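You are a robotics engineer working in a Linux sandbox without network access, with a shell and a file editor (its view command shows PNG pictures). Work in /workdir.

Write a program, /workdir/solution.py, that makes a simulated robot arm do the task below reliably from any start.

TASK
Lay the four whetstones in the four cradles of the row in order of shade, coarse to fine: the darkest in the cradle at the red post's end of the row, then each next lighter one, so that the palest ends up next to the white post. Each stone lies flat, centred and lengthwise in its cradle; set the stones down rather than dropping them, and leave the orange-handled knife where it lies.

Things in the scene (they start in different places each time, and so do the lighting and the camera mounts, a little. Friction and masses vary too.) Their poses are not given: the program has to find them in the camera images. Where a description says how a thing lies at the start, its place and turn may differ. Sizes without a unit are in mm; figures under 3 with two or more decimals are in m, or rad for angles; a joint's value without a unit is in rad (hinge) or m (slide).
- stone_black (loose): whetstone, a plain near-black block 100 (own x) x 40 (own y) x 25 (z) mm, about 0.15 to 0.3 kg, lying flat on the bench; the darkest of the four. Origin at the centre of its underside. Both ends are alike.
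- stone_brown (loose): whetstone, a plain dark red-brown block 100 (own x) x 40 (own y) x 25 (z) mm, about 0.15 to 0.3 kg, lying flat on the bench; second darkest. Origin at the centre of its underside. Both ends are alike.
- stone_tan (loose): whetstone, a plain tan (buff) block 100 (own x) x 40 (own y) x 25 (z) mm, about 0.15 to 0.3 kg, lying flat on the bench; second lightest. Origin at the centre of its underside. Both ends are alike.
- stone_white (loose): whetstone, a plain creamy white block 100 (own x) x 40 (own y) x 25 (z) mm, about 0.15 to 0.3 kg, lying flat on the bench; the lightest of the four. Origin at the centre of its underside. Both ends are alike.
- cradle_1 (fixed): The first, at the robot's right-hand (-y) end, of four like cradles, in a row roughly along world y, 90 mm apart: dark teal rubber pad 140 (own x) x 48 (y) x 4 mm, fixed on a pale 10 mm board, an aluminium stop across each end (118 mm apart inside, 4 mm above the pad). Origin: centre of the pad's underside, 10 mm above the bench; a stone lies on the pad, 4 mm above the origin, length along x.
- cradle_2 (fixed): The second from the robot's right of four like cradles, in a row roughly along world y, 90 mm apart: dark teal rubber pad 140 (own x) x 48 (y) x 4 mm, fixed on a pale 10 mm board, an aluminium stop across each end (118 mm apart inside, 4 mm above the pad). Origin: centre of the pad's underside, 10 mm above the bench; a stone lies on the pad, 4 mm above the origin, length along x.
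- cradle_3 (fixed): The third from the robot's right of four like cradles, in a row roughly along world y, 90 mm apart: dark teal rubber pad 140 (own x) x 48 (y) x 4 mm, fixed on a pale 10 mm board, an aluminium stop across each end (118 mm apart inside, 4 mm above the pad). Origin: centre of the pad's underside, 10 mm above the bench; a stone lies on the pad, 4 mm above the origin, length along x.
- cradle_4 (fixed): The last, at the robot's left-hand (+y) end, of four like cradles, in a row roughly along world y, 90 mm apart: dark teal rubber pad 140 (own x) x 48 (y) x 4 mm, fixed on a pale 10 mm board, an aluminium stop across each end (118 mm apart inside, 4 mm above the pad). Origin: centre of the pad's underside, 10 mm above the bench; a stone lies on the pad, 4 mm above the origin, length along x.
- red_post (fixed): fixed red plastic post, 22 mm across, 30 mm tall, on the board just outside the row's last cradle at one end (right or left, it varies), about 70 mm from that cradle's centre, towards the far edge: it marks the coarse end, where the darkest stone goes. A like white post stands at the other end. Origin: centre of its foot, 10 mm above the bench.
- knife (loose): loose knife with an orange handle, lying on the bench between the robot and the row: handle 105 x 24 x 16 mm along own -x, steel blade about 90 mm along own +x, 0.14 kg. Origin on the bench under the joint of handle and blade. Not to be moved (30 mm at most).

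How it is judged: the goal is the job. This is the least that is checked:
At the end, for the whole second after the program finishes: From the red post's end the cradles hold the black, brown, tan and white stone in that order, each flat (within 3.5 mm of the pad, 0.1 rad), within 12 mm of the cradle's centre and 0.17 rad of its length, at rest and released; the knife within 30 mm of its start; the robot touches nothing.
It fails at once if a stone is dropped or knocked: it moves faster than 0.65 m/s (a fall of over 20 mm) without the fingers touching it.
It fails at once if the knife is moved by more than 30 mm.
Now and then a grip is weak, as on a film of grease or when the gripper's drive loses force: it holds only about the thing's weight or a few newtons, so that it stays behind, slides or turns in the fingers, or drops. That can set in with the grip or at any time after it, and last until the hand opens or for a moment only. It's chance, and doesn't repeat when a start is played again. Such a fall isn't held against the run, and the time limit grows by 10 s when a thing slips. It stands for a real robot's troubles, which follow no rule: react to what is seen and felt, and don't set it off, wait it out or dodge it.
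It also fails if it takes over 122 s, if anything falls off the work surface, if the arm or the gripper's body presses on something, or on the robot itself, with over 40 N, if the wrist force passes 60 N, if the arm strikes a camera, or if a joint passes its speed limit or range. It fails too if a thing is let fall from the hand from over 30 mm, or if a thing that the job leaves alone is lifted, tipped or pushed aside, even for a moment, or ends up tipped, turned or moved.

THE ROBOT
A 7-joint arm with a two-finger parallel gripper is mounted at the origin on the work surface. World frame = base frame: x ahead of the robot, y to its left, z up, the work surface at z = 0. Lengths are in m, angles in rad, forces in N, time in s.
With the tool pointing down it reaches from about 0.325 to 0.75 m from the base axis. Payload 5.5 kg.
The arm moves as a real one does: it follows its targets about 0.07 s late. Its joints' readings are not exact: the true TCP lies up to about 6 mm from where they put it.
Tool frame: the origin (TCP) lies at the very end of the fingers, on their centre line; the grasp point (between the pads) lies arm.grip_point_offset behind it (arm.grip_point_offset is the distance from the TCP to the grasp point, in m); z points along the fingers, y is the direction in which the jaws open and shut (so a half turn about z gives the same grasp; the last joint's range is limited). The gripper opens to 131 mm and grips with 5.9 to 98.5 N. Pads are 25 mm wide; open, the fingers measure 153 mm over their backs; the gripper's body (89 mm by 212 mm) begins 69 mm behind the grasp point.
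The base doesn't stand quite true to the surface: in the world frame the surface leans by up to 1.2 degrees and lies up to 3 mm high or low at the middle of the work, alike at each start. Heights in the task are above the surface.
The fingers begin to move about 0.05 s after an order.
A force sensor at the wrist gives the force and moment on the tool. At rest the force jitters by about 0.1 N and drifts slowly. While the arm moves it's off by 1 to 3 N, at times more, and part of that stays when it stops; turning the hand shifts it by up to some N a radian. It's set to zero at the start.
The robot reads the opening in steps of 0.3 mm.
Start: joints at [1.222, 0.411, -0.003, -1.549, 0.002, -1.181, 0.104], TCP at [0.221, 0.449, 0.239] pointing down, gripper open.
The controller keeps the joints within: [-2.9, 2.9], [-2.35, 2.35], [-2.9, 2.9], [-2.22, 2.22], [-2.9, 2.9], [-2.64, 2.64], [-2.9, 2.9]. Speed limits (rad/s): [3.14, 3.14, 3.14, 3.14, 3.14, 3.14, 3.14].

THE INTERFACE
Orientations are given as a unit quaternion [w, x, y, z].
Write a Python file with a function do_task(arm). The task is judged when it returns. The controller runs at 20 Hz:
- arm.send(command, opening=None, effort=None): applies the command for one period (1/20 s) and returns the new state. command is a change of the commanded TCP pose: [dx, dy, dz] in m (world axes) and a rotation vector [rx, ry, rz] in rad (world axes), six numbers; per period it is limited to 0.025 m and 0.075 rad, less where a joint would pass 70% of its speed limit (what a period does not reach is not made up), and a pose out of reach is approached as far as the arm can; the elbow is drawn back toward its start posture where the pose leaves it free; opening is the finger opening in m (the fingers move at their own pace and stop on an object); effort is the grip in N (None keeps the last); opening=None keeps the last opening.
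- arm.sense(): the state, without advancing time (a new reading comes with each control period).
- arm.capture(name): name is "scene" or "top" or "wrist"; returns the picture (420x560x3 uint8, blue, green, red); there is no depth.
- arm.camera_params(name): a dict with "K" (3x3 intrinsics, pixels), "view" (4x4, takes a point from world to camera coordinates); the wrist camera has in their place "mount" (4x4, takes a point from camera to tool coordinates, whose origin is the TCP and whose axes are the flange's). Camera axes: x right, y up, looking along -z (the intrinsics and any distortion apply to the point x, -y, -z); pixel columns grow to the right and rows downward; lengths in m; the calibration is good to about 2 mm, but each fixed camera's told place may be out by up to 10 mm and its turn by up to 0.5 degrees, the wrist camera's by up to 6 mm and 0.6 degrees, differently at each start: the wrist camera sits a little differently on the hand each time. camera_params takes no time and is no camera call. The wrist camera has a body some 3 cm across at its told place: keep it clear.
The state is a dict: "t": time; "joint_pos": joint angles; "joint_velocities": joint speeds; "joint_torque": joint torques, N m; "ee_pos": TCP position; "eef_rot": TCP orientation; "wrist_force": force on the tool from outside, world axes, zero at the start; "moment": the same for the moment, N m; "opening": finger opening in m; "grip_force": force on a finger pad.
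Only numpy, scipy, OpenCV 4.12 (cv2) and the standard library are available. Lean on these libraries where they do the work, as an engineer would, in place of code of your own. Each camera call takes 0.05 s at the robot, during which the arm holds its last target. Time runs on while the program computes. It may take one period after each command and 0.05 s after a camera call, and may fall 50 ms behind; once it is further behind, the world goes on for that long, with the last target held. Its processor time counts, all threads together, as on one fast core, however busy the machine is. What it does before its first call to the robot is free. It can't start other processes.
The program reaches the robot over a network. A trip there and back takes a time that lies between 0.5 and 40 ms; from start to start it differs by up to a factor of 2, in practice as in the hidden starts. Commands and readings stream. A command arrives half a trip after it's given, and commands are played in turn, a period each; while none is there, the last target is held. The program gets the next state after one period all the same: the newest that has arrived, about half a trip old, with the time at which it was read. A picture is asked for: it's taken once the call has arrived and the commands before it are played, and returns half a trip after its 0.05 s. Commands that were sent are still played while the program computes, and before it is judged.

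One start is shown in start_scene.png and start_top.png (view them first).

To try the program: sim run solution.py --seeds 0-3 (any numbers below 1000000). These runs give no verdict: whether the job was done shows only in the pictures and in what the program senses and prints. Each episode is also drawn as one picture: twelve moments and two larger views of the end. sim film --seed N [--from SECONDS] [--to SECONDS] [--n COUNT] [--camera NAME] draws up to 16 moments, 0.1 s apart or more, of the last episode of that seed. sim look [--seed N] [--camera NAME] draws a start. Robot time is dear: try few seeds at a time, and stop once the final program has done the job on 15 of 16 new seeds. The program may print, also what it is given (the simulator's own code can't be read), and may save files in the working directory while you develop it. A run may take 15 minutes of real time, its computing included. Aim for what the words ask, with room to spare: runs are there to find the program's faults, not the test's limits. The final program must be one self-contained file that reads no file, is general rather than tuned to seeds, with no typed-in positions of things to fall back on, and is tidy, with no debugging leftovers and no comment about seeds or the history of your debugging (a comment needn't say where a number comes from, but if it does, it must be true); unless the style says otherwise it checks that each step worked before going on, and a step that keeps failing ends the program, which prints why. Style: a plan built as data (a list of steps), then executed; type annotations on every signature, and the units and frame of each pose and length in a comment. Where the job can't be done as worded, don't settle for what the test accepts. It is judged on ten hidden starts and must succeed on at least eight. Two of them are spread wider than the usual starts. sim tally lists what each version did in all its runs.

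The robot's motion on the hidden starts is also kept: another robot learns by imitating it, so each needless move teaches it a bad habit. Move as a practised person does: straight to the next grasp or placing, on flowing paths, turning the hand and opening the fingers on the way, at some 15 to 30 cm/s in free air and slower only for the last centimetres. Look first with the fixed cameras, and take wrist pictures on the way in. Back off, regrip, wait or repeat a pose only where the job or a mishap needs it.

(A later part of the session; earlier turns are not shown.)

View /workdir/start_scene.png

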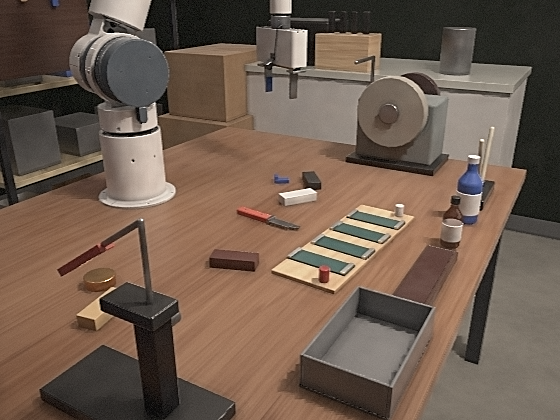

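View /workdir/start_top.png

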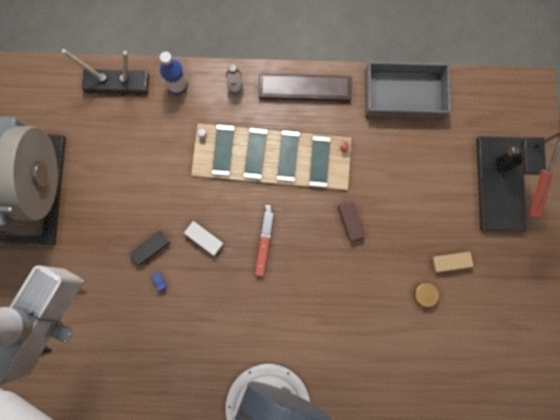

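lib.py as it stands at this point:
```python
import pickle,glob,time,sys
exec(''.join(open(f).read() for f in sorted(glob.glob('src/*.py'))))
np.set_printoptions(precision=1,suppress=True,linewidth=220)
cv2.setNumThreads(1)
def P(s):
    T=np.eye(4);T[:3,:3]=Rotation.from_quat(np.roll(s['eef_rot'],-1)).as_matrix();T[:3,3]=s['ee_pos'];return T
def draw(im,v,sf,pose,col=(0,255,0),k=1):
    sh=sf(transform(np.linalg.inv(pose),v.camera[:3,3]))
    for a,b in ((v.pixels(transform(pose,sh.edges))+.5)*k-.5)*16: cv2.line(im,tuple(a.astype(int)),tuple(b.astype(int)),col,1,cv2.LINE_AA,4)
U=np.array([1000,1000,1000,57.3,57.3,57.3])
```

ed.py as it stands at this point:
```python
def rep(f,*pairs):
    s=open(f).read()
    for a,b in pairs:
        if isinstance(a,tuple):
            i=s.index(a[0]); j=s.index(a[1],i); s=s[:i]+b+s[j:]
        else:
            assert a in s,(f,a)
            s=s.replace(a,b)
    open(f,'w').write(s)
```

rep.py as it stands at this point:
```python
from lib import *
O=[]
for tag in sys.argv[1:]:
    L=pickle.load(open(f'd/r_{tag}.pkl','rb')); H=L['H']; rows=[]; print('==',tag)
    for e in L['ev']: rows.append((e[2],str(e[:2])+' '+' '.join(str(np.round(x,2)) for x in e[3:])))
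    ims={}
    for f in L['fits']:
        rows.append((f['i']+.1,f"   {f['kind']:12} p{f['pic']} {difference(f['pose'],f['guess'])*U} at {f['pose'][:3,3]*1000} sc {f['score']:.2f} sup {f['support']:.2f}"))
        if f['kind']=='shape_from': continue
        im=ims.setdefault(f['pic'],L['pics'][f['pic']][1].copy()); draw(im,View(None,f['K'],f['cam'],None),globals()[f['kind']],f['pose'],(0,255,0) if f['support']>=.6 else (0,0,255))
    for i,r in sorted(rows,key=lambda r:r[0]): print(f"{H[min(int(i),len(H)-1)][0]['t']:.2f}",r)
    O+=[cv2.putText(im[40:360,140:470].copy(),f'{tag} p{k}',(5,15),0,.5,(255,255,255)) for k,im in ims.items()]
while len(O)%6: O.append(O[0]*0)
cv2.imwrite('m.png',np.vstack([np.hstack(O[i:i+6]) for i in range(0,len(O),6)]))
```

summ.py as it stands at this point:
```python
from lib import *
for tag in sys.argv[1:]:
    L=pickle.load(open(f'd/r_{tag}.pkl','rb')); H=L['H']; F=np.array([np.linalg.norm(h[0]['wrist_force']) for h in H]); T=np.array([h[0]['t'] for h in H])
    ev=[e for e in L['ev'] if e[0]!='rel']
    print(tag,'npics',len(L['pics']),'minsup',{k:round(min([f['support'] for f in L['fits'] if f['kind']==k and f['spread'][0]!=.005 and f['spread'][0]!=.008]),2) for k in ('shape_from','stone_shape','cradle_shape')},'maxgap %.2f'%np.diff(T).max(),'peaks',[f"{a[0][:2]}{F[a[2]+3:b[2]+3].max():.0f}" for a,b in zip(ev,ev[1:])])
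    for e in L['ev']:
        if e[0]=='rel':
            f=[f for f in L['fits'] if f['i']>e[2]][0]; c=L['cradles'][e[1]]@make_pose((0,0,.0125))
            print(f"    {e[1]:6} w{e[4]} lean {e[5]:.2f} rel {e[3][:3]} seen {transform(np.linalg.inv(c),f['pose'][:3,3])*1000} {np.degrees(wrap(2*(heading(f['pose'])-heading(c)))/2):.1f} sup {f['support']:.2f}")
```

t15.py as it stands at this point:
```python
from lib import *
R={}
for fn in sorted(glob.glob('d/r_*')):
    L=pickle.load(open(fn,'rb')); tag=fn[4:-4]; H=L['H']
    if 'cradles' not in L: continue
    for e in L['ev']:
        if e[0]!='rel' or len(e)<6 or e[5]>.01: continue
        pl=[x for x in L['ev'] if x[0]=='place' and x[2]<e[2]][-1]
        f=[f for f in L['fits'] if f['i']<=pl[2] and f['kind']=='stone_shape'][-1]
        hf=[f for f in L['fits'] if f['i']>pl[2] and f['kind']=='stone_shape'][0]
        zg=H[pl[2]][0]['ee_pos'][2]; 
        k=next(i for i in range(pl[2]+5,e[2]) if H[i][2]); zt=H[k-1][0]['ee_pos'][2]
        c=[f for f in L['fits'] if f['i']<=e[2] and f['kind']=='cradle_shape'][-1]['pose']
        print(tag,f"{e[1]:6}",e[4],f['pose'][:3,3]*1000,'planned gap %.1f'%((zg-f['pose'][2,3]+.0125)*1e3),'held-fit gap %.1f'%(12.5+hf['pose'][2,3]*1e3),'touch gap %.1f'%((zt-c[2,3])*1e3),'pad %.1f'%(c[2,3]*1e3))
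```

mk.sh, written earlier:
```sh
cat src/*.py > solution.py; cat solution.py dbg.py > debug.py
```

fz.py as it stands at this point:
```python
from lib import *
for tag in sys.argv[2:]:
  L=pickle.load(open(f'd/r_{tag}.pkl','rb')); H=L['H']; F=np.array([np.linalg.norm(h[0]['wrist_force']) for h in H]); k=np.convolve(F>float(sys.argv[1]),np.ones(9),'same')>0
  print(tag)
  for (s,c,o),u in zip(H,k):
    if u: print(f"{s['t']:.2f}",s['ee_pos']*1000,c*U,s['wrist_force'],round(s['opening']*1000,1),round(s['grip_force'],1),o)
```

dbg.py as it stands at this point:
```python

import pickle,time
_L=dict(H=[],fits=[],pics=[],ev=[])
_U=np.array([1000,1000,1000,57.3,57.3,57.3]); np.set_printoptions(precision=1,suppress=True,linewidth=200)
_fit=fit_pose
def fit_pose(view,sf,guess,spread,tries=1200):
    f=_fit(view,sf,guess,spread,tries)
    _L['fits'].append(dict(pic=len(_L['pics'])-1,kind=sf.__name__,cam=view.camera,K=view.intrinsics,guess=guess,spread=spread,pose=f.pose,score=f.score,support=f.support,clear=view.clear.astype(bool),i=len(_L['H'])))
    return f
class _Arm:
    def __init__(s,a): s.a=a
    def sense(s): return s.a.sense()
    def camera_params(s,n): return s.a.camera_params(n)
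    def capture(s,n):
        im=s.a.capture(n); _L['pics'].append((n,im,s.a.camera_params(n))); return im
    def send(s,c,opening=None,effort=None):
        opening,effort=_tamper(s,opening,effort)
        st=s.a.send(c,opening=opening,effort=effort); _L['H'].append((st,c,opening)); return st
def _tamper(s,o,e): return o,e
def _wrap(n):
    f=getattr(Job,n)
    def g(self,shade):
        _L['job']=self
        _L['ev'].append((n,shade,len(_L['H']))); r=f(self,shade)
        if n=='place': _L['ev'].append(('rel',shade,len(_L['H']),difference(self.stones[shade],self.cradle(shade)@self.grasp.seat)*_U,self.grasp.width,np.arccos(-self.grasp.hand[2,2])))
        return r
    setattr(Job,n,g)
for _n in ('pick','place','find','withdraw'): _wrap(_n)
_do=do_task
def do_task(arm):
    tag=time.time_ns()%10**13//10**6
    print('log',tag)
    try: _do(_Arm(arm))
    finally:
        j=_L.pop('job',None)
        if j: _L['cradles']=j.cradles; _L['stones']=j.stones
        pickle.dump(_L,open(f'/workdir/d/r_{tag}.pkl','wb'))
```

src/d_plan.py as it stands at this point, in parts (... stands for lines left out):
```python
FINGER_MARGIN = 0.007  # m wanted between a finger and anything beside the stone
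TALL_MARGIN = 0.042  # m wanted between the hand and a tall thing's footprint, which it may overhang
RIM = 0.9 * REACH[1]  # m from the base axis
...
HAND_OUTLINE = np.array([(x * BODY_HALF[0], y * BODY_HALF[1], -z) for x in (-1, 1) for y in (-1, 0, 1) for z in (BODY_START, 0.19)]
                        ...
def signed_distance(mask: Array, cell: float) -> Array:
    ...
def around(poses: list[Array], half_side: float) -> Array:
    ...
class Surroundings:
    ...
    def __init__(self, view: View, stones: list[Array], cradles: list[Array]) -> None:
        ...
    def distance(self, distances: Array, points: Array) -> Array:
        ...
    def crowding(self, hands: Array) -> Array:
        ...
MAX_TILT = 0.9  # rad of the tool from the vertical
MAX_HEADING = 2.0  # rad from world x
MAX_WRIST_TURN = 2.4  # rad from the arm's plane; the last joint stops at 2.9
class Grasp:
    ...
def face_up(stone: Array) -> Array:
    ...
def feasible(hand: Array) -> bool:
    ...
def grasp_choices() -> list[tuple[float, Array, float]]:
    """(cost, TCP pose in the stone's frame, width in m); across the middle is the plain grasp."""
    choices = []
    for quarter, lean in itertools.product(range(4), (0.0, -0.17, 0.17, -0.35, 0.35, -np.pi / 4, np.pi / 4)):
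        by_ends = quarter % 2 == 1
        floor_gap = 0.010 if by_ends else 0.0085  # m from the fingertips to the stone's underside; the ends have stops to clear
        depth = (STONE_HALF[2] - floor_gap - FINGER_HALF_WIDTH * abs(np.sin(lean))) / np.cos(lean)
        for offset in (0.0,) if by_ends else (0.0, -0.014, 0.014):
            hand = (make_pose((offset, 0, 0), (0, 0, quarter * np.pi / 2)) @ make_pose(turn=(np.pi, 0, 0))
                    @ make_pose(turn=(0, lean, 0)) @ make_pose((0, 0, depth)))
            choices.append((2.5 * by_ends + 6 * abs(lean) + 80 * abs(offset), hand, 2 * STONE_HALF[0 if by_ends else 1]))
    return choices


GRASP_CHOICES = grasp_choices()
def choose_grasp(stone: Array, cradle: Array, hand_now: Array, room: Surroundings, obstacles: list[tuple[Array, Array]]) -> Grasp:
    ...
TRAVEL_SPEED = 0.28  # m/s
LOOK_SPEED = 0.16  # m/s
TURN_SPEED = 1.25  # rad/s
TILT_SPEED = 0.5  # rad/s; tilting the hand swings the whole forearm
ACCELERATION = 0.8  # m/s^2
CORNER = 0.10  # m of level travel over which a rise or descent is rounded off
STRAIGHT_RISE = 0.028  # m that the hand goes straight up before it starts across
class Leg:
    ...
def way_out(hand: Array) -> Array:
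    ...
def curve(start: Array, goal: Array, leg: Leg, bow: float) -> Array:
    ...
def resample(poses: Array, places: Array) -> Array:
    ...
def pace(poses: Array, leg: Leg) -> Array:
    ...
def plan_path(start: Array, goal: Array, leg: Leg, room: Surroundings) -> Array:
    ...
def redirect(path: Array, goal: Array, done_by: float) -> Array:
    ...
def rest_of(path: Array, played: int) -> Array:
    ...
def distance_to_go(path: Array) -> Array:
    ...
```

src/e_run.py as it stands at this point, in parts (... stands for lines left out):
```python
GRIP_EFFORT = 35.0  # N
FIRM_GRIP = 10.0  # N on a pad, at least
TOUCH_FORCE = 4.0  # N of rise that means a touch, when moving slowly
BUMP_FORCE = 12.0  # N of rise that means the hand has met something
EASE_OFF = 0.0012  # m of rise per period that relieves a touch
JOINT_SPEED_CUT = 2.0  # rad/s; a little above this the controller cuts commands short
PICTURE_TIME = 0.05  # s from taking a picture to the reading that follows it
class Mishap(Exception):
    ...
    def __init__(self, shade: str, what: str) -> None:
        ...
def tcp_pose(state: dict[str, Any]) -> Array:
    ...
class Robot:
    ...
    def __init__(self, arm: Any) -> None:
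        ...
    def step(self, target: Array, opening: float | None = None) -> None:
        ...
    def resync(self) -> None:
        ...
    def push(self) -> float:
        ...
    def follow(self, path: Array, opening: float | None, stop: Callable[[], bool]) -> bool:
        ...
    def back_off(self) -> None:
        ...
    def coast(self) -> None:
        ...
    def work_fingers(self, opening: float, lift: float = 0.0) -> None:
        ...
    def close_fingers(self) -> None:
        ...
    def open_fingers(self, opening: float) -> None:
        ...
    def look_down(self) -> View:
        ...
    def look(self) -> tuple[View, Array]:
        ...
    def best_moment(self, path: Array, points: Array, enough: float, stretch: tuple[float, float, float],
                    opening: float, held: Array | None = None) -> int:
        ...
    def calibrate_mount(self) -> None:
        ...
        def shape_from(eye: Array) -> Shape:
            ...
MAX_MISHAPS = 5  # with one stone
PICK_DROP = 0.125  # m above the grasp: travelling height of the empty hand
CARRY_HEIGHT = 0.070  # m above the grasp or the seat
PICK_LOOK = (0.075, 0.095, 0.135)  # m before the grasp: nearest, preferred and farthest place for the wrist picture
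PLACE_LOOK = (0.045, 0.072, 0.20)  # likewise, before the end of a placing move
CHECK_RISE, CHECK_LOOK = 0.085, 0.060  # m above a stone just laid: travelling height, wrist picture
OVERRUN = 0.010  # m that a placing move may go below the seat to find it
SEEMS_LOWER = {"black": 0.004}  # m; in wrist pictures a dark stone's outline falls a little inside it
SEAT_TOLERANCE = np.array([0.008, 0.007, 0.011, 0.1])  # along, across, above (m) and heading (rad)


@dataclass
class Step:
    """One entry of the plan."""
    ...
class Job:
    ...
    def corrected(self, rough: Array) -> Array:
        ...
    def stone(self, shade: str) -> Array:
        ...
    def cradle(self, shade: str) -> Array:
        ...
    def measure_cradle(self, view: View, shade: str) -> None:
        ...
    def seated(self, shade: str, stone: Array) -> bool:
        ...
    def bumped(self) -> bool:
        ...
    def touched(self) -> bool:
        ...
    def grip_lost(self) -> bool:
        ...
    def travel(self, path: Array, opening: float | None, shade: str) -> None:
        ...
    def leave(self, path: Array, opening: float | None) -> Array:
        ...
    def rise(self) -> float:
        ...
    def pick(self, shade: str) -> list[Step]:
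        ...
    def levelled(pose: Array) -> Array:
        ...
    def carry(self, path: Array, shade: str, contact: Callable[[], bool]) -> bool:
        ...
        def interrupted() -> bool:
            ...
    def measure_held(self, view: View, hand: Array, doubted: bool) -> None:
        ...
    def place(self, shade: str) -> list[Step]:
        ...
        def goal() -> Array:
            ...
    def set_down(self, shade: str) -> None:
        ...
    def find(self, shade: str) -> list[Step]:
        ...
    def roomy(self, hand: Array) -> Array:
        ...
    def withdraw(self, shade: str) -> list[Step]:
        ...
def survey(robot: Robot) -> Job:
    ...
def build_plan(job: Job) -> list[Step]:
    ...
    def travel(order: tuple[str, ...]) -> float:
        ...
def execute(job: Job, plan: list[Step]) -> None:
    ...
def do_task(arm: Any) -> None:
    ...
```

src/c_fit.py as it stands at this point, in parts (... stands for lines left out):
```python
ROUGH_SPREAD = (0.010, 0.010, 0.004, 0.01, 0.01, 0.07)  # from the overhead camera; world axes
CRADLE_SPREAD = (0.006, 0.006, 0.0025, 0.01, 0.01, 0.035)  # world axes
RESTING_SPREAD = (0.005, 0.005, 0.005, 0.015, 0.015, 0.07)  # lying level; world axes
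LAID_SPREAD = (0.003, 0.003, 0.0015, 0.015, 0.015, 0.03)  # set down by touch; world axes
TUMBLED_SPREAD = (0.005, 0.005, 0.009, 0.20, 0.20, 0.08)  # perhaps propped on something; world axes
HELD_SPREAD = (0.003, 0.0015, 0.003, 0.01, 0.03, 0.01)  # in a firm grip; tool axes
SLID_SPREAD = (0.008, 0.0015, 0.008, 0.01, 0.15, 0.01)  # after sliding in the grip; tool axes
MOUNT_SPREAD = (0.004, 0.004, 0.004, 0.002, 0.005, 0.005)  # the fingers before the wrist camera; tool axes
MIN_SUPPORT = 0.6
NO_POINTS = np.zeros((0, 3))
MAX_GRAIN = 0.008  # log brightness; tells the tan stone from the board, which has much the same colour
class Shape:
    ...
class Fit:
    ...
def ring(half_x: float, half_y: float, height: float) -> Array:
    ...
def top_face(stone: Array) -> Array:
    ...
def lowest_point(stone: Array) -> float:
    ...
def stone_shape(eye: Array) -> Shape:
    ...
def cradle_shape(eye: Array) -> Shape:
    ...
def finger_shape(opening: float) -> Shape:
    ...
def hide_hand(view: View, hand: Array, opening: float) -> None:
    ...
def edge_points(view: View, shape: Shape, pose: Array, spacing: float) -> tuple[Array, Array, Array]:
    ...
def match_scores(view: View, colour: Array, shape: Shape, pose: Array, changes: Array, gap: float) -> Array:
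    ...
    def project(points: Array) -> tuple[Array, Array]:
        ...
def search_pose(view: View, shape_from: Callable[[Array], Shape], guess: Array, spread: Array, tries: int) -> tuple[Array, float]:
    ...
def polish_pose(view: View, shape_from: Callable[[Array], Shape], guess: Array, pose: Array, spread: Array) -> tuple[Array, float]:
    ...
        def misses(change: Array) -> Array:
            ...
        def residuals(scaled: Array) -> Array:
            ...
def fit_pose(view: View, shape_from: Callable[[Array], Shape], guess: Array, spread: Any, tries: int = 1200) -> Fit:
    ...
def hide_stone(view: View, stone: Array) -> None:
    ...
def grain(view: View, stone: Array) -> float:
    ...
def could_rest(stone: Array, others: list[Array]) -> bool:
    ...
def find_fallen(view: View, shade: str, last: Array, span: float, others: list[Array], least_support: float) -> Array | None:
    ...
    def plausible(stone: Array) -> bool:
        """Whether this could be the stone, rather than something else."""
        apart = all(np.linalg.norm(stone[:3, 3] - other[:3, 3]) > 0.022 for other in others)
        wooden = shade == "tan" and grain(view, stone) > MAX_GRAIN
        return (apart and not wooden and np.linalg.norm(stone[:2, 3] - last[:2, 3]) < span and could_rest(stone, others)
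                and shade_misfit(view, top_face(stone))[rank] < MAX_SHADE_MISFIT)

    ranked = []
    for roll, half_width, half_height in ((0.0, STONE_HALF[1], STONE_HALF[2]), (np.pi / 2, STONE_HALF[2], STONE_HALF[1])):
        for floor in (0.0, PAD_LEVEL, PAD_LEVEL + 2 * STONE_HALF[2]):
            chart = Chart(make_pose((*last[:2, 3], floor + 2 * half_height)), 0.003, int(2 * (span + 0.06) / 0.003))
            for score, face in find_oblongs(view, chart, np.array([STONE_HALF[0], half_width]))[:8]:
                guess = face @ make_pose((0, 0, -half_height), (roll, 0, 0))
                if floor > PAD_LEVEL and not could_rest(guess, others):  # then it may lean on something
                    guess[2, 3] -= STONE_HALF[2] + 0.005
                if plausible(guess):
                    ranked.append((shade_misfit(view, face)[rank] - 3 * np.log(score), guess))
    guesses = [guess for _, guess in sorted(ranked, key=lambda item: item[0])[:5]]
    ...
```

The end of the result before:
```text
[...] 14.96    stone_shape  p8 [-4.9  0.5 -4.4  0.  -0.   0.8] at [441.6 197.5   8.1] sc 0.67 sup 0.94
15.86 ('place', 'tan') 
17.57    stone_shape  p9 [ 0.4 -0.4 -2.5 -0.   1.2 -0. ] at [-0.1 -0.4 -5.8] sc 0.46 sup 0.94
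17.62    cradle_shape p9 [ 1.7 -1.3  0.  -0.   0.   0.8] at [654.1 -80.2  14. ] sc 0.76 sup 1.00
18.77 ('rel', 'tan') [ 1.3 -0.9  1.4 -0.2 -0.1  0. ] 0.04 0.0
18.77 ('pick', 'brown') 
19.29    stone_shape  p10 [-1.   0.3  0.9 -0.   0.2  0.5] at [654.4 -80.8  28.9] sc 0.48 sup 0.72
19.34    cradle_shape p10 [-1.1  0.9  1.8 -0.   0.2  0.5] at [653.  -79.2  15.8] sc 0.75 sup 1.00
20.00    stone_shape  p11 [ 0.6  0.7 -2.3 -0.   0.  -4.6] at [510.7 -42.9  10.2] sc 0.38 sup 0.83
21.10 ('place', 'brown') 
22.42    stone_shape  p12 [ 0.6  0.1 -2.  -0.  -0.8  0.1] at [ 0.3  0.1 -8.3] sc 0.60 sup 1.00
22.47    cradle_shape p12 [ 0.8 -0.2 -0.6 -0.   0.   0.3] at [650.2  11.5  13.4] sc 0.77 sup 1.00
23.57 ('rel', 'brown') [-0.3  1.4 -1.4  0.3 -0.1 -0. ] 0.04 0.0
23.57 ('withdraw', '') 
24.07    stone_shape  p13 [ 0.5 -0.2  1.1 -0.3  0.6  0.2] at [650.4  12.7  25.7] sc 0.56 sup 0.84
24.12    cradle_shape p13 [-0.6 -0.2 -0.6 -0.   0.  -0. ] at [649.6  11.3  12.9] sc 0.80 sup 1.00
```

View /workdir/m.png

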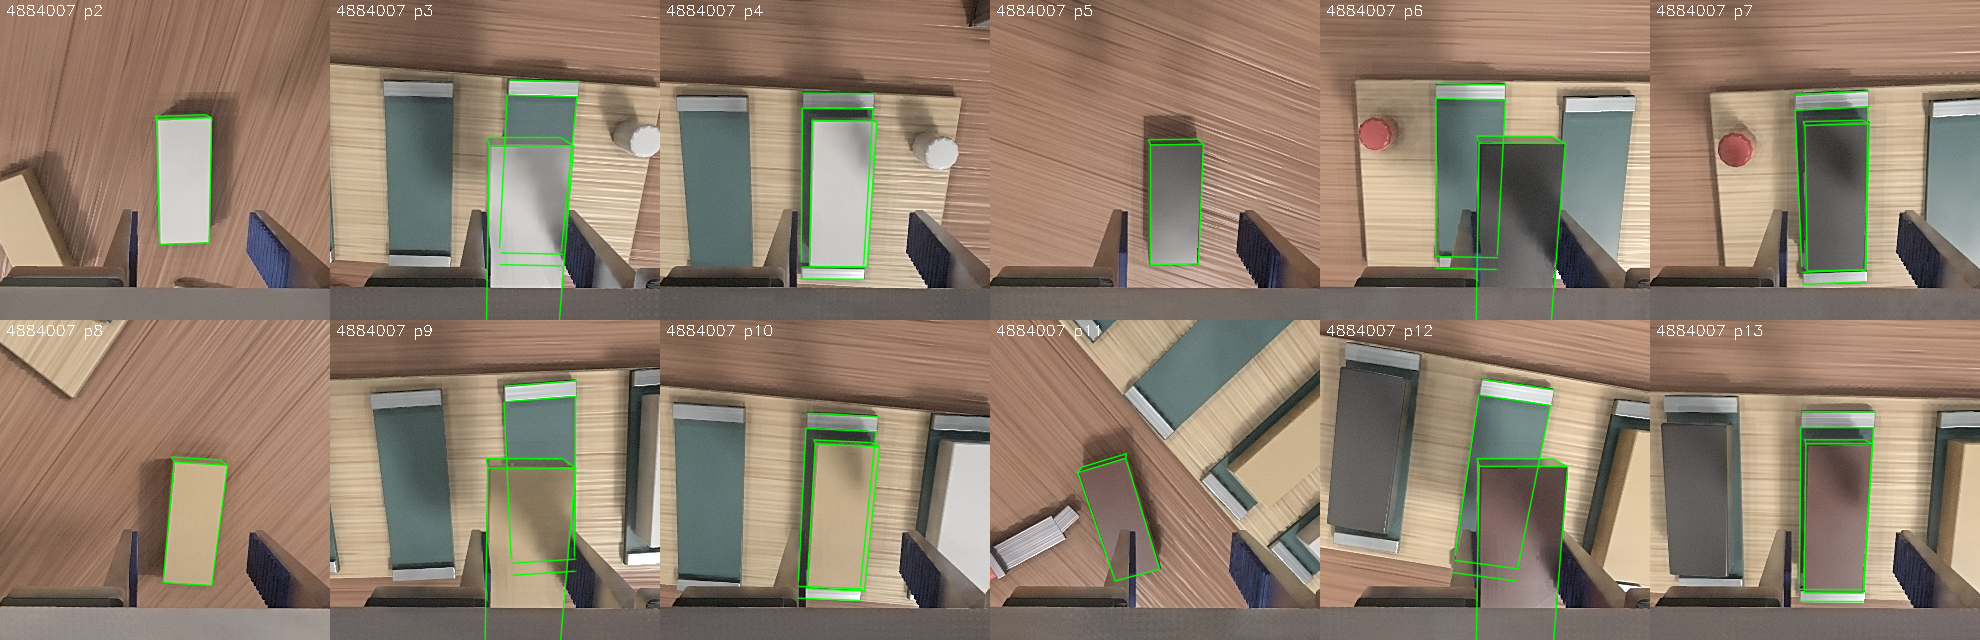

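```bash
cd /workdir; sed -i 's|tag=time.time_ns()%10\*\*13//10\*\*6|tag=time.time_ns()%10**13//10**6*100+int(abs(arm.camera_params("top")["view"][0][3])*1e6)%100|' dbg.py; grep -n tag= dbg.py; python3 - <<'E'
from lib import *
L=pickle.load(open('d/r_4884007.pkl','rb')); H=L['H']
def tr(a,b):
    for s,c,o in H[a:b]: print(f"{s['t']:.2f}",s['ee_pos']*1000,c*U,s['wrist_force'],round(s['opening']*1000,1),round(s['grip_force'],1),o)
for e in L['ev']:
    if e[1] in('black','brown'):
        if e[0]=='place': print(e[:2]); tr(e[2]-9,e[2]+4)
        if e[0]=='rel' : print(e[:2]); tr(e[2]-22,e[2]-2)
E
```

```text
31:    tag=time.time_ns()%10**13//10**6*100+int(abs(arm.camera_params("top")["view"][0][3])*1e6)%100
('place', 'black')
9.01 [ 443.4 -351.8   30.6] [-0.   0.  -4.6 -0.  -0.   0. ] [-0.4  0.1 -1. ] 60.1 0.0 0.06
9.06 [ 443.1 -351.9   25.3] [-0.   0.  -3.8 -0.  -0.   0. ] [-1.2 -0.3 -1.2] 60.1 0.0 0.06
9.11 [ 443.4 -352.    21.4] [-0.   0.  -3.1 -0.  -0.   0. ] [-0.1 -0.3 -1. ] 60.1 0.0 0.06
9.16 [ 443.6 -352.3   18.4] [-0.   0.  -2.6 -0.  -0.   0. ] [ 0.1 -0.   0.3] 60.1 0.0 0.06
9.21 [ 443.7 -352.7   16. ] [-0.   0.  -1.9 -0.  -0.   0. ] [-0.1 -0.2  0.2] 60.1 0.0 0.06
9.26 [ 443.8 -352.8   14. ] [0.  0.  0.4 0.  0.  0. ] [-0.1 -0.8 -0. ] 60.1 0.0 0.0
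9.31 [ 443.8 -352.1   12.8] [0.  0.  0.4 0.  0.  0. ] [-0.4  0.3 -0.5] 56.2 0.0 0.0
9.36 [ 444.3 -351.8   13.1] [0.  0.  0.4 0.  0.  0. ] [-0.4  0.3  0.5] 47.1 0.0 0.0
9.41 [ 445.  -352.    13.4] [0. 0. 0. 0. 0. 0.] [ 1.1 -0.7  2.6] 39.9 35.0 0.0
9.46 [ 445.  -352.    13.4] [ 0.   0.   2.2  0.  -0.   0. ] [1.1 0.4 3.4] 39.9 35.0 None
9.51 [ 444.9 -352.    13.4] [-0.   0.   3.9  0.  -0.   0. ] [ 2.2 -2.   0.1] 39.9 35.0 None
9.56 [ 442.6 -350.3   14.1] [ 0.   0.   5.9  0.  -0.   0. ] [ 0.3  0.4 -4.2] 39.9 35.0 None
9.61 [ 440.7 -349.1   18.1] [ 0.   0.   7.9  0.  -0.   0. ] [-1.2  1.2 -4.5] 39.9 23.6 None
('rel', 'black')
12.28 [656.2 103.7  32.9] [-0.   0.  -1.3 -0.  -0.   0. ] [-0.3 -0.5 -1.2] 39.9 19.2 None
12.32 [655.9 104.2  31.2] [-0.   0.  -1.1 -0.  -0.   0. ] [-0.2 -0.1 -1.7] 39.9 19.2 None
12.38 [655.8 104.3  29.9] [-0.   0.  -1.1 -0.  -0.   0. ] [-0.4  0.4 -1.9] 39.9 19.2 None
12.43 [655.8 103.9  28.8] [-0.  0. -1. -0. -0.  0.] [-0.   0.2 -1.5] 39.9 19.2 None
12.47 [655.9 103.3  27.9] [-0.  0. -1. -0. -0.  0.] [ 0.2 -0.3 -1.8] 39.9 19.2 None
12.53 [656.  102.9  26.9] [-0.  0. -1. -0. -0.  0.] [-0.  -0.1 -2. ] 39.9 19.2 None
12.57 [656.  102.7  25.8] [-0.  0. -1. -0. -0.  0.] [-0.1 -0.5 -1.4] 39.9 19.2 None
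12.62 [655.9 102.5  24.7] [-0.  0. -1. -0. -0.  0.] [ 0.1  0.1 -1.1] 39.9 19.2 None
12.68 [655.8 102.5  23.6] [-0.  0. -1. -0. -0.  0.] [ 0.   0.2 -1.3] 39.9 19.2 None
12.72 [655.8 102.4  22.5] [-0.  0. -1. -0. -0.  0.] [ 0.2  0.2 -1.8] 39.9 19.2 None
12.78 [655.8 102.4  21.5] [-0.  0. -1. -0. -0.  0.] [ 0.  -0.  -1.2] 39.9 19.2 None
12.82 [655.8 102.3  20.4] [-0.  0. -1. -0. -0.  0.] [ 0.1 -0.4 -1. ] 39.9 19.2 None
12.88 [655.8 102.3  19.5] [-0.  0. -1. -0. -0.  0.] [-0.4  0.1  1.8] 39.9 19.2 None
12.93 [656.1 102.3  18.8] [-0.  0. -1. -0. -0.  0.] [-0.7  0.8  2.3] 39.9 19.2 None
12.97 [656.3 102.3  18. ] [-0.  0. -1. -0. -0.  0.] [0.  0.6 2.2] 39.9 19.2 None
13.03 [656.3 102.3  16.9] [-0.  0. -1. -0. -0.  0.] [0.  0.5 1.5] 39.9 19.2 None
13.07 [656.2 102.3  15.8] [-0.  0. -1. -0. -0.  0.] [-0.5  0.6  2.1] 39.9 19.2 None
13.12 [656.1 102.3  14.7] [-0.  0. -1. -0. -0.  0.] [-0.9  1.7 10.1] 39.9 23.9 None
13.18 [656.8 101.9  14.7] [ 0. -0.  2.  0.  0.  0.] [-1.   0.7 10.9] 39.9 20.0 None
13.22 [657.  101.6  14.6] [0.  0.  1.2 0.  0.  0. ] [-0.4  0.3 12.2] 39.9 19.5 0.056
('place', 'brown')
20.65 [514.8 -40.2  33.5] [ 0.  -0.  -5.5  0.  -0.  -0. ] [ 0.6 -1.5 -1.3] 52.1 0.0 0.052000000000000005
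20.70 [514.5 -40.3  26.7] [ 0.  -0.  -4.5  0.  -0.  -0. ] [ 0.6 -1.3 -0.1] 52.1 0.0 0.052000000000000005
20.75 [513.8 -40.4  20.7] [ 0.  -0.  -3.7  0.  -0.  -0. ] [ 0.5 -0.3  0. ] 52.1 0.0 0.052000000000000005
20.80 [512.8 -40.7  15.5] [ 0.  -0.  -3.1  0.  -0.  -0. ] [-0.2 -0.3  0.1] 52.1 0.0 0.052000000000000005
20.85 [512.  -41.2  11.3] [ 0.  -0.  -2.5  0.  -0.  -0. ] [ 0.1 -1.2 -0.3] 52.1 0.0 0.052000000000000005
20.90 [511.4 -41.7   7.9] [ 0.  -0.  -1.7  0.  -0.  -0. ] [ 0.6 -0.5  0.8] 52.1 0.0 0.052000000000000005
20.95 [510.4 -41.8   5.1] [0.  0.  0.4 0.  0.  0. ] [ 0.6 -0.2 -0. ] 52.1 0.0 0.0
21.00 [509.7 -41.9   3.6] [0.  0.  0.4 0.  0.  0. ] [ 6.5 -4.1  8.1] 48.2 5.6 0.0
21.05 [508.8 -41.7   3.9] [0.  0.  1.2 0.  0.  0. ] [-1.7  1.2  8.2] 39.9 35.8 0.0
21.10 [508.3 -41.3   4. ] [ 0.   0.   1.7  0.  -0.  -0. ] [ 0.1 -1.   2.6] 39.9 34.9 None
21.15 [507.5 -40.9   4.1] [ 0.   0.   3.5  0.  -0.  -0. ] [ 0.6 -0.7 -1.9] 39.9 34.9 None
21.20 [505.9 -40.6   5. ] [ 0.   0.   5.5  0.  -0.  -0. ] [ 0.5  0.4 -3.9] 39.9 34.9 None
21.25 [504.6 -40.5   8.3] [ 0.   0.   7.4  0.  -0.  -0. ] [ 0.5  1.3 -3.8] 39.9 35.0 None
('rel', 'brown')
22.47 [637.1  10.4  68.7] [ 3.8  1.5 -6.5  0.   0.  -1.4] [-3.8 -1.5 -0.5] 39.9 35.0 None
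22.52 [643.7  11.1  66.3] [ 2.3  0.9 -7.4  0.   0.  -0.9] [ 1.7 -1.4  0.8] 39.9 35.0 None
22.57 [646.3  12.9  59.1] [ 0.9  0.3 -6.6  0.   0.  -0.3] [ 2.4 -0.  -0.1] 39.9 35.0 None
22.62 [646.7  13.9  50.3] [ 0.2  0.  -5.6  0.   0.  -0. ] [ 1.8  1.  -2.9] 39.9 35.0 None
22.67 [646.6  13.   42.9] [ 0.  -0.  -4.6  0.   0.   0.1] [-0.3  0.3 -2.5] 39.9 35.0 None
22.72 [648.4  12.   38.2] [ 0.  -0.  -3.6  0.   0.   0. ] [ 1.1 -0.9 -2.1] 39.9 35.0 None
22.77 [649.5  12.9  34.7] [ 0.  -0.  -2.8  0.   0.  -0. ] [ 1.5 -0.7 -1. ] 39.9 35.0 None
22.82 [649.4  14.7  31.2] [ 0.  -0.  -2.3  0.   0.  -0. ] [ 0.   0.4 -1.2] 39.9 35.0 None
22.87 [649.1  15.5  28.4] [ 0.  -0.  -1.9  0.   0.  -0. ] [ 0.  -0.  -1.8] 39.9 35.0 None
22.92 [649.1  15.1  26.3] [ 0.  -0.  -1.5  0.   0.  -0. ] [ 0.2 -0.2 -1.5] 39.9 35.0 None
22.97 [649.1  14.4  24.5] [ 0.  -0.  -1.3  0.   0.  -0. ] [-0.3  0.7 -1.7] 39.9 35.0 None
23.02 [649.1  13.9  23. ] [ 0.  -0.  -1.1  0.   0.  -0. ] [-0.2 -0.1 -1.3] 39.9 35.0 None
23.07 [649.   13.6  21.7] [ 0. -0. -1.  0.  0. -0.] [-0.3 -0.2 -1.4] 39.9 35.0 None
23.12 [649.   13.5  20.5] [ 0. -0. -1.  0.  0. -0.] [-0.   0.  -1.4] 39.9 35.0 None
23.17 [649.   13.5  19.4] [ 0. -0. -1.  0.  0. -0.] [-0.7  0.1 -1.3] 39.9 35.0 None
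23.22 [648.9  13.5  18.3] [ 0. -0. -1.  0.  0. -0.] [-0.4 -0.1 -1.3] 39.9 35.0 None
23.27 [648.9  13.4  17.2] [ 0. -0. -1.  0.  0. -0.] [-0.6  0.1 -1.3] 39.9 35.0 None
23.32 [648.9  13.4  16.4] [ 0. -0. -1.  0.  0. -0.] [-1.5  1.7  9.4] 39.9 38.4 None
23.37 [649.7  13.   16.3] [-0.  0.  2.  0.  0.  0.] [-1.3  0.9 10.9] 39.9 38.8 None
23.42 [650.   12.8  16.3] [0.  0.  1.2 0.  0.  0. ] [-1.   1.2 12.1] 39.9 39.1 0.056
```

```bash
cd /workdir; python3 - <<'E'
from ed import rep
rep('src/d_plan.py',("floor_gap = 0.010 if by_ends else 0.0085","floor_gap = 0.0115 if by_ends else 0.010"))
rep('src/e_run.py',('{"black": 0.004}','{"black": 0.003}'))
E
sh mk.sh; sim run debug.py --seeds 206 | tee out.txt; T=$(awk '$1=="log"{print $2}' out.txt); python3 summ.py $T; python3 t15.py | grep $T; python3 rep.py $T | grep -v "^$" | head -40
```

View /workdir/m.png

```text
seed 206: ran (30.43 s, 1.49 s of it while the program computed)
  peaks (forces smoothed over 0.04 s; joint_speed as a share of its limit): {'wrist_N': 16.32, 'joint_speed': 0.33}
  printed:
    log 493176361
    16.0 s: the brown stone slipped from the fingers
    All four stones were seen to lie in their cradles.
seed 206 drawn, picture: /workdir/pics/film_46_206.png
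1 run
493176361 npics 17 minsup {'shape_from': 1.0, 'stone_shape': 0.65, 'cradle_shape': 0.93} maxgap 0.74 peaks ['pi7', 'pl22', 'pi18', 'pl13', 'pi6', 'pl6', 'fi3', 'pi4', 'pl21', 'pi13', 'pl10']
    white  w0.04 lean 0.00 rel [ 2.  -1.   2.7] seen [ 2.8 -2.1  3.7] -0.1 sup 0.97
    black  w0.04 lean 0.00 rel [ 0.5 -0.6 -3.3] seen [-0.2 -0.3 -2.5] 0.9 sup 0.90
    brown  w0.04 lean 0.00 rel [ 1.8 -0.6  1.3] seen [ 0.8 -1.6  1. ] 0.2 sup 0.81
    tan    w0.04 lean 0.00 rel [ 1.5 -0.7  1.1] seen [ 1.3 -0.9  0.4] 0.7 sup 0.87
493176361 white  0.04 [430.5 329.7  10.5] planned gap 10.4 held-fit gap 13.8 touch gap 16.5 pad 13.3
493176361 black  0.04 [ 388.9 -348.8   11.5] planned gap 13.3 held-fit gap 8.9 touch gap 5.6 pad 13.0
493176361 brown  0.04 [499.3 250.5   8.5] planned gap 10.8 held-fit gap 10.3 touch gap 11.6 pad 12.8
493176361 tan    0.04 [ 497.6 -108.1   12.5] planned gap 10.6 held-fit gap 11.1 touch gap 12.3 pad 15.4
== 493176361
0.45 ('pick', 'white') 
0.45    shape_from   p1 [ 2.8  0.5  1.6  0.  -0.  -0.1] at [2.8 0.5 1.6] sc 0.80 sup 1.00
1.87    stone_shape  p2 [-1.3  3.9 -2.   0.  -0.   1.5] at [430.5 329.7  10.5] sc 0.77 sup 1.00
2.77 ('place', 'white') 
5.38    stone_shape  p3 [-0.9 -0.1  3.4  0.1 -0.6 -0. ] at [-1.8 -0.1  1.3] sc 0.53 sup 0.83
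5.43    cradle_shape p3 [ 1.8 -2.1 -0.7  0.   0.   0.6] at [ 650.8 -219.5   13.3] sc 0.72 sup 1.00
6.53 ('rel', 'white') [ 2.  -1.   2.7 -0.2 -0.1 -0. ] 0.04 0.0
6.53 ('pick', 'black') 
7.05    stone_shape  p4 [-0.2  0.2  0.7  0.1  0.2 -0.1] at [ 652.6 -220.2   29.2] sc 0.69 sup 0.97
7.10    cradle_shape p4 [-0.9  1.3 -0.3 -0.   0.  -0. ] at [ 649.8 -218.1   13. ] sc 0.66 sup 0.97
8.37    stone_shape  p5 [-0.8  1.5 -1.   0.1 -0.  -0. ] at [ 388.9 -348.8   11.5] sc 0.52 sup 0.86
9.32 ('place', 'black') 
11.53    stone_shape  p6 [ 1.5  0.1 -1.4  0.   0.9 -0.2] at [ 0.8  0.1 -3.6] sc 0.55 sup 0.76
11.58    cradle_shape p6 [ 1.5 -0.1 -1.   0.   0.1  0.3] at [662.2  54.2  13. ] sc 0.75 sup 0.93
12.93 ('rel', 'black') [ 0.5 -0.6 -3.3 -0.2  0.  -0. ] 0.04 0.0
12.93 ('pick', 'brown') 
13.45    stone_shape  p7 [-0.7  0.9  1.2 -0.2  0.4  0.9] at [662.   54.5  23.4] sc 0.50 sup 0.90
13.50    cradle_shape p7 [ 0.1  0.6  0.4  0.   0.  -0. ] at [662.3  54.8  13.4] sc 0.70 sup 0.98
14.32    stone_shape  p8 [ 0.9  1.6 -1.8  0.1 -0.2 -0.4] at [504.3 254.8  10.7] sc 0.20 sup 0.65
15.52 ('place', 'brown') 
16.02 ('find', 'brown') 
17.43    stone_shape  p9 [ 3.8  2.2 -2.  -0.   0.  -0.3] at [438.8 196.5  18. ] sc 0.09 sup 0.39
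17.43    stone_shape  p9 [ 0.4  1.1 -0.2  0.1 -0.1 -1. ] at [440.2 205.1  33.8] sc 0.11 sup 0.44
17.43    stone_shape  p9 [ 0.5  0.3 -0.4 -0.   0.   0. ] at [438.1 196.1  12.1] sc 0.09 sup 0.39
17.43    stone_shape  p9 [ 0.8  0.4 -0.1  0.  -0.1 -2.2] at [443.5 199.2  26.4] sc 0.11 sup 0.51
17.43    stone_shape  p9 [-7.  -4.3  2.8 -0.1  0.2  1.1] at [445.7 207.2  36.8] sc 0.08 sup 0.48
17.43    stone_shape  p9 [ 0.6  0.4 -1.1  2.7  1.7  0.9] at [435.6 194.7  18.9] sc 0.14 sup 0.38
17.43    stone_shape  p9 [-0.5 -0.2  0.2 -7.4 -7.  -3.1] at [434.4 194.1  20.2] sc 0.06 sup 0.55
17.43    stone_shape  p9 [-1.4 -0.8  2.2 -2.7 -0.7 -1.1] at [433.5 193.5  22.2] sc 0.15 sup 0.47
17.43    stone_shape  p9 [ 2.1  1.1 -2.9  6.8 -1.2  1.7] at [437.  195.4  17.1] sc 0.13 sup 0.45
17.43    stone_shape  p9 [ 1.6 -1.1 -0.4 -7.6  2.9 -0.9] at [436.5 193.2  19.6] sc 0.11 sup 0.30
17.43    stone_shape  p9 [ 0.2  0.1 -0.4 -1.6  0.2 -0.1] at [440.  204.1  33.6] sc 0.17 sup 0.45
17.43    stone_shape  p9 [-1.1 -0.6  1.8 -1.1 -3.6 -0.9] at [438.6 203.4  35.8] sc 0.09 sup 0.50
17.43    stone_shape  p9 [-3.4 -1.7  5.3 -4.  -1.4 -1.6] at [436.3 202.3  39.3] sc 0.14 sup 0.47
17.43    stone_shape  p9 [ 0.   0.  -0.2  2.1  7.   2.3] at [439.8 204.   33.8] sc 0.08 sup 0.45
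17.43    stone_shape  p9 [ 2.2  2.9 -5.4 -4.9 -3.8 -5. ] at [441.9 206.9  28.6] sc 0.11 sup 0.42
17.43    stone_shape  p9 [-0.7 -0.4  1.1 -4.4 -3.  -2.3] at [436.8 195.4  13.6] sc 0.11 sup 0.47
17.43    stone_shape  p9 [ 0.1  0.  -0.1  0.3  0.3  0.2] at [437.6 195.8  12.4] sc 0.11 sup 0.48
17.43    stone_shape  p9 [-1.5 -0.7  1.9 -3.3 -1.3 -1.3] at [436.1 195.   14.4] sc 0.10 sup 0.42
```

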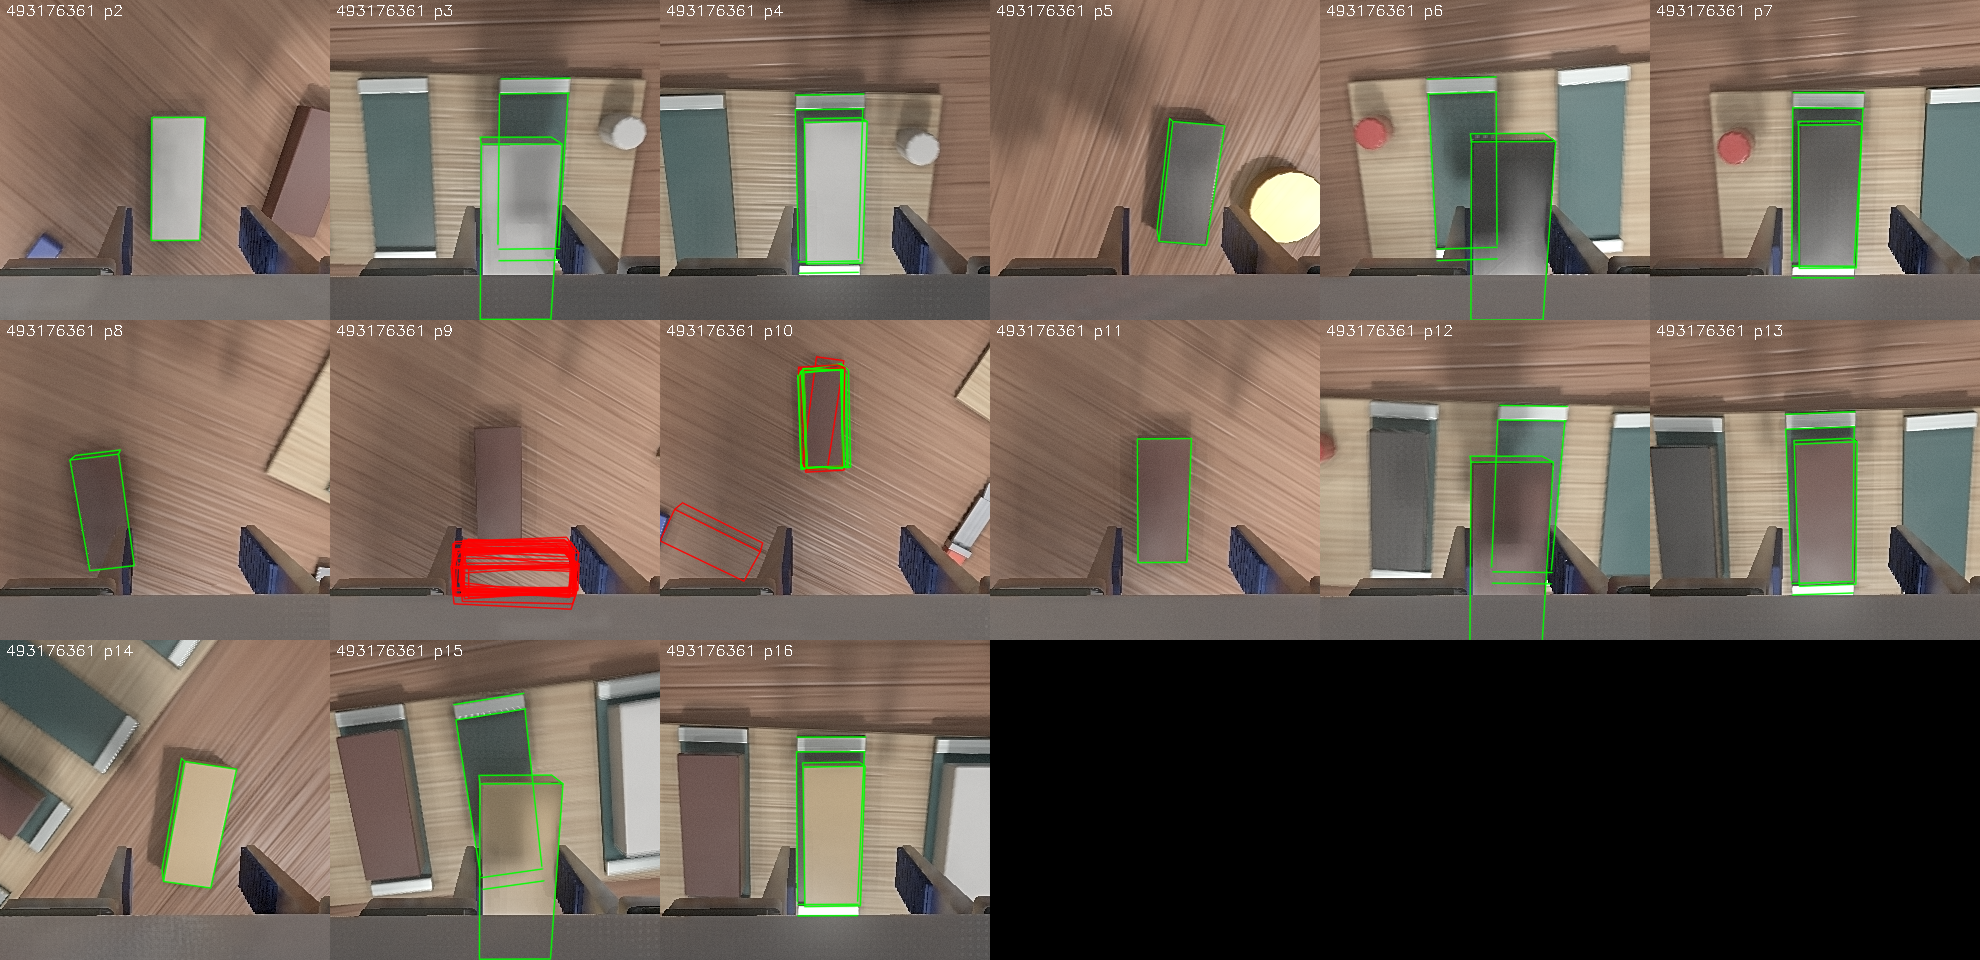

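```bash
cd /workdir; cat t13.py; python3 - <<'E'
from lib import *
L=pickle.load(open('d/r_493176361.pkl','rb')); H=L['H']
e=[e for e in L['ev'] if e[:2]==('place','brown')][0]
for s,c,o in H[e[2]-4:e[2]+11]: print(f"{s['t']:.2f}",s['ee_pos']*1000,s['wrist_force'],round(s['opening']*1000,1),round(s['grip_force'],1),o)
f=[f for f in L['fits'] if f['pic']==9][0]; true=[f for f in L['fits'] if f['pic']==11][0]['pose']
v=make_view(L['pics'][9][1],f['K'],f['cam']); v.clear=f['clear'].astype(np.float32)
F=fit_pose(v,stone_shape,true,RESTING_SPREAD); print(F.pose[:3,3],F.score,F.support,shade_misfit(v,top_face(F.pose)),np.round(face_colour(v,top_face(F.pose)),2)*100)
ch=Chart(make_pose((*true[:2,3],.025)),.003,106)
for s,p in find_oblongs(v,ch,STONE_HALF[:2]): print(round(s,3),p[:3,3]*1000)
c=Chart(top_face(F.pose),.003,106); sc=oblong_scores(c.draw(v,cv2.GaussianBlur(v.colour,(0,0),.8)),(17,7)); print(sc[50:56,50:56].max())
E
```

```text
from lib import *
O=[]
def V(L,pic):
    f=[f for f in L['fits'] if f['pic']==pic][0]; v=make_view(L['pics'][pic][1],f['K'],f['cam']); v.clear=f['clear'].astype(np.float32); return v,f
for tag,pic,sh in (('4231128',8,'brown'),('4231128',10,'brown'),('4231128',12,'brown'),('4231128',3,'white'),('4194894',3,'white'),('4194894',8,'tan'),('4194894',13,'black'),('4194894',18,'brown'),('3946368',11,'black'),('3946483',15,'black'),('4103596',13,'black'),('3851267',6,'black')):
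    L=pickle.load(open(f'd/r_{tag}.pkl','rb')); v,f=V(L,pic); last=displaced(f['guess'],np.r_[.015,.015,.05,0,0,0]); t=time.time()
    q=find_fallen(v,sh,last,.1,[],.75); im=L['pics'][pic][1].copy()
    if q is not None: draw(im,v,stone_shape,q); print(tag,pic,q[:3,3]*1000,np.degrees(np.arcsin(q[2,:2])),round(grain(v,q),4),round(time.time()-t,2))
    else: print(tag,pic,None)
    O.append(im[40:360,140:470])
cv2.imwrite('m.png',np.vstack([np.hstack(O[:6]),np.hstack(O[6:])]))
G=[];W=[];C=[]
for fn in sorted(glob.glob('d/r_*')):
    L=pickle.load(open(fn,'rb'))
    for f in L['fits']:
        if f['kind']=='stone_shape' and f['spread'][0]==.01: G.append(grain(V(L,f['pic'])[0],f['pose']))
        if f['kind']=='cradle_shape':
            v=make_view(L['pics'][f['pic']][1],f['K'],f['cam']); v.clear=f['clear'].astype(np.float32)
            W.append(grain(v,f['pose']@make_pose((0,.045*np.sign(v.camera[1,3]-f['pose'][1,3]),-.016))))
            if f['support']>.6: C.append((round(float(np.linalg.norm((fit_pose(v,cradle_shape,f['guess'],FIRST_CRADLE_SPREAD).pose-f['pose'])[:2,3])*1000),1),fn[4:-4],f['pic']))
print(np.percentile(G,[0,50,90,100])*1000,np.percentile(W,[0,10,25,50,90])*1000,sorted(C)[-5:])
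15.32 [505.1 254.5   9.7] [0.1 0.6 0.1] 60.1 0.0 0.0
15.37 [504.7 253.7   8.1] [ 0.5  0.9 -0.6] 57.2 0.0 0.0
15.42 [504.3 253.2   8.1] [-0.4 -0.4 -0.3] 49.0 0.0 0.0
15.47 [504.4 253.4   8.6] [ 1.1 -0.2 -1.9] 39.9 35.0 0.0
15.52 [504.2 253.5   8.6] [ 0.2  0.1 -0.9] 39.9 34.9 None
15.57 [504.  253.6   8.8] [ 0.8 -0.3 -3.1] 39.9 34.9 None
15.62 [503.1 253.3   9.6] [ 0.8 -0.3 -3.9] 39.9 34.9 None
15.67 [501.4 252.6  12. ] [-0.9  0.2 -6.3] 39.9 35.0 None
15.72 [501.1 252.3  18.2] [-1.4 -1.2 -5.1] 39.9 35.0 None
15.77 [502.2 252.8  27.5] [-0.1  1.1 -3.4] 39.6 35.0 None
15.82 [503.8 253.4  37.9] [ 0.2  0.4 -2.3] 38.6 34.9 None
15.87 [505.4 254.   47.3] [-1.7  1.1  0.1] 24.6 0.0 None
15.92 [506.6 253.4  54.8] [-2.2  2.9  1.4] 8.5 0.0 None
15.97 [508.8 249.8  60.8] [-1.5  1.   1.4] 3.1 0.0 None
16.02 [511.6 245.2  64.5] [ 0.3 -0.4  2.4] 1.0 0.0 0.06
[0.5 0.2 0. ] 0.2588929533958435 0.931400980268206 [4.2 0.9 6.4 5.9] [-25.  41.   9.]
0.169 [436.1 195.   25. ]
0.086 [636.  118.3  25. ]
0.075 [501.4 250.   25. ]
0.074 [632.8 195.   25. ]
0.069 [543.8 150.2  25. ]
0.06 [545.3  91.7  25. ]
0.046 [455.8 405.   25. ]
0.08466792
```

```bash
cd /workdir; sed -i '/^G=\[\]/,$d' t13.py; sed -i "s/('3851267',6,'black'))/('3851267',6,'black'),('493176361',9,'brown'),('493176361',10,'brown'))/; s/O\[:6\]/O[:7]/; s/O\[6:\]/O[7:]/; s/t=time.time()$/last=last if len(tag)<9 else make_pose((.505,.254,.05)); t=time.time()/" t13.py; python3 t13.py > a.txt; python3 - <<'E'
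from ed import rep
rep('src/c_fit.py',("""                if plausible(guess):
                    ranked.append((shade_misfit(view, face)[rank] - 3 * np.log(score), guess))
""","""                outline = transform(face, ring(STONE_HALF[0] + 0.003, half_width + 0.003, 0.0))
                hidden = 1 - sample(view.clear, view.pixels(outline)).mean()  # the hand's own edges also make oblongs
                if plausible(guess):
                    ranked.append((shade_misfit(view, face)[rank] - 3 * np.log(score) + 8 * hidden, guess))
"""))
E
python3 t13.py > b.txt; paste a.txt b.txt | column -t -s$'\t'
```

View /workdir/m.png

```text
bash: column: command not found
```

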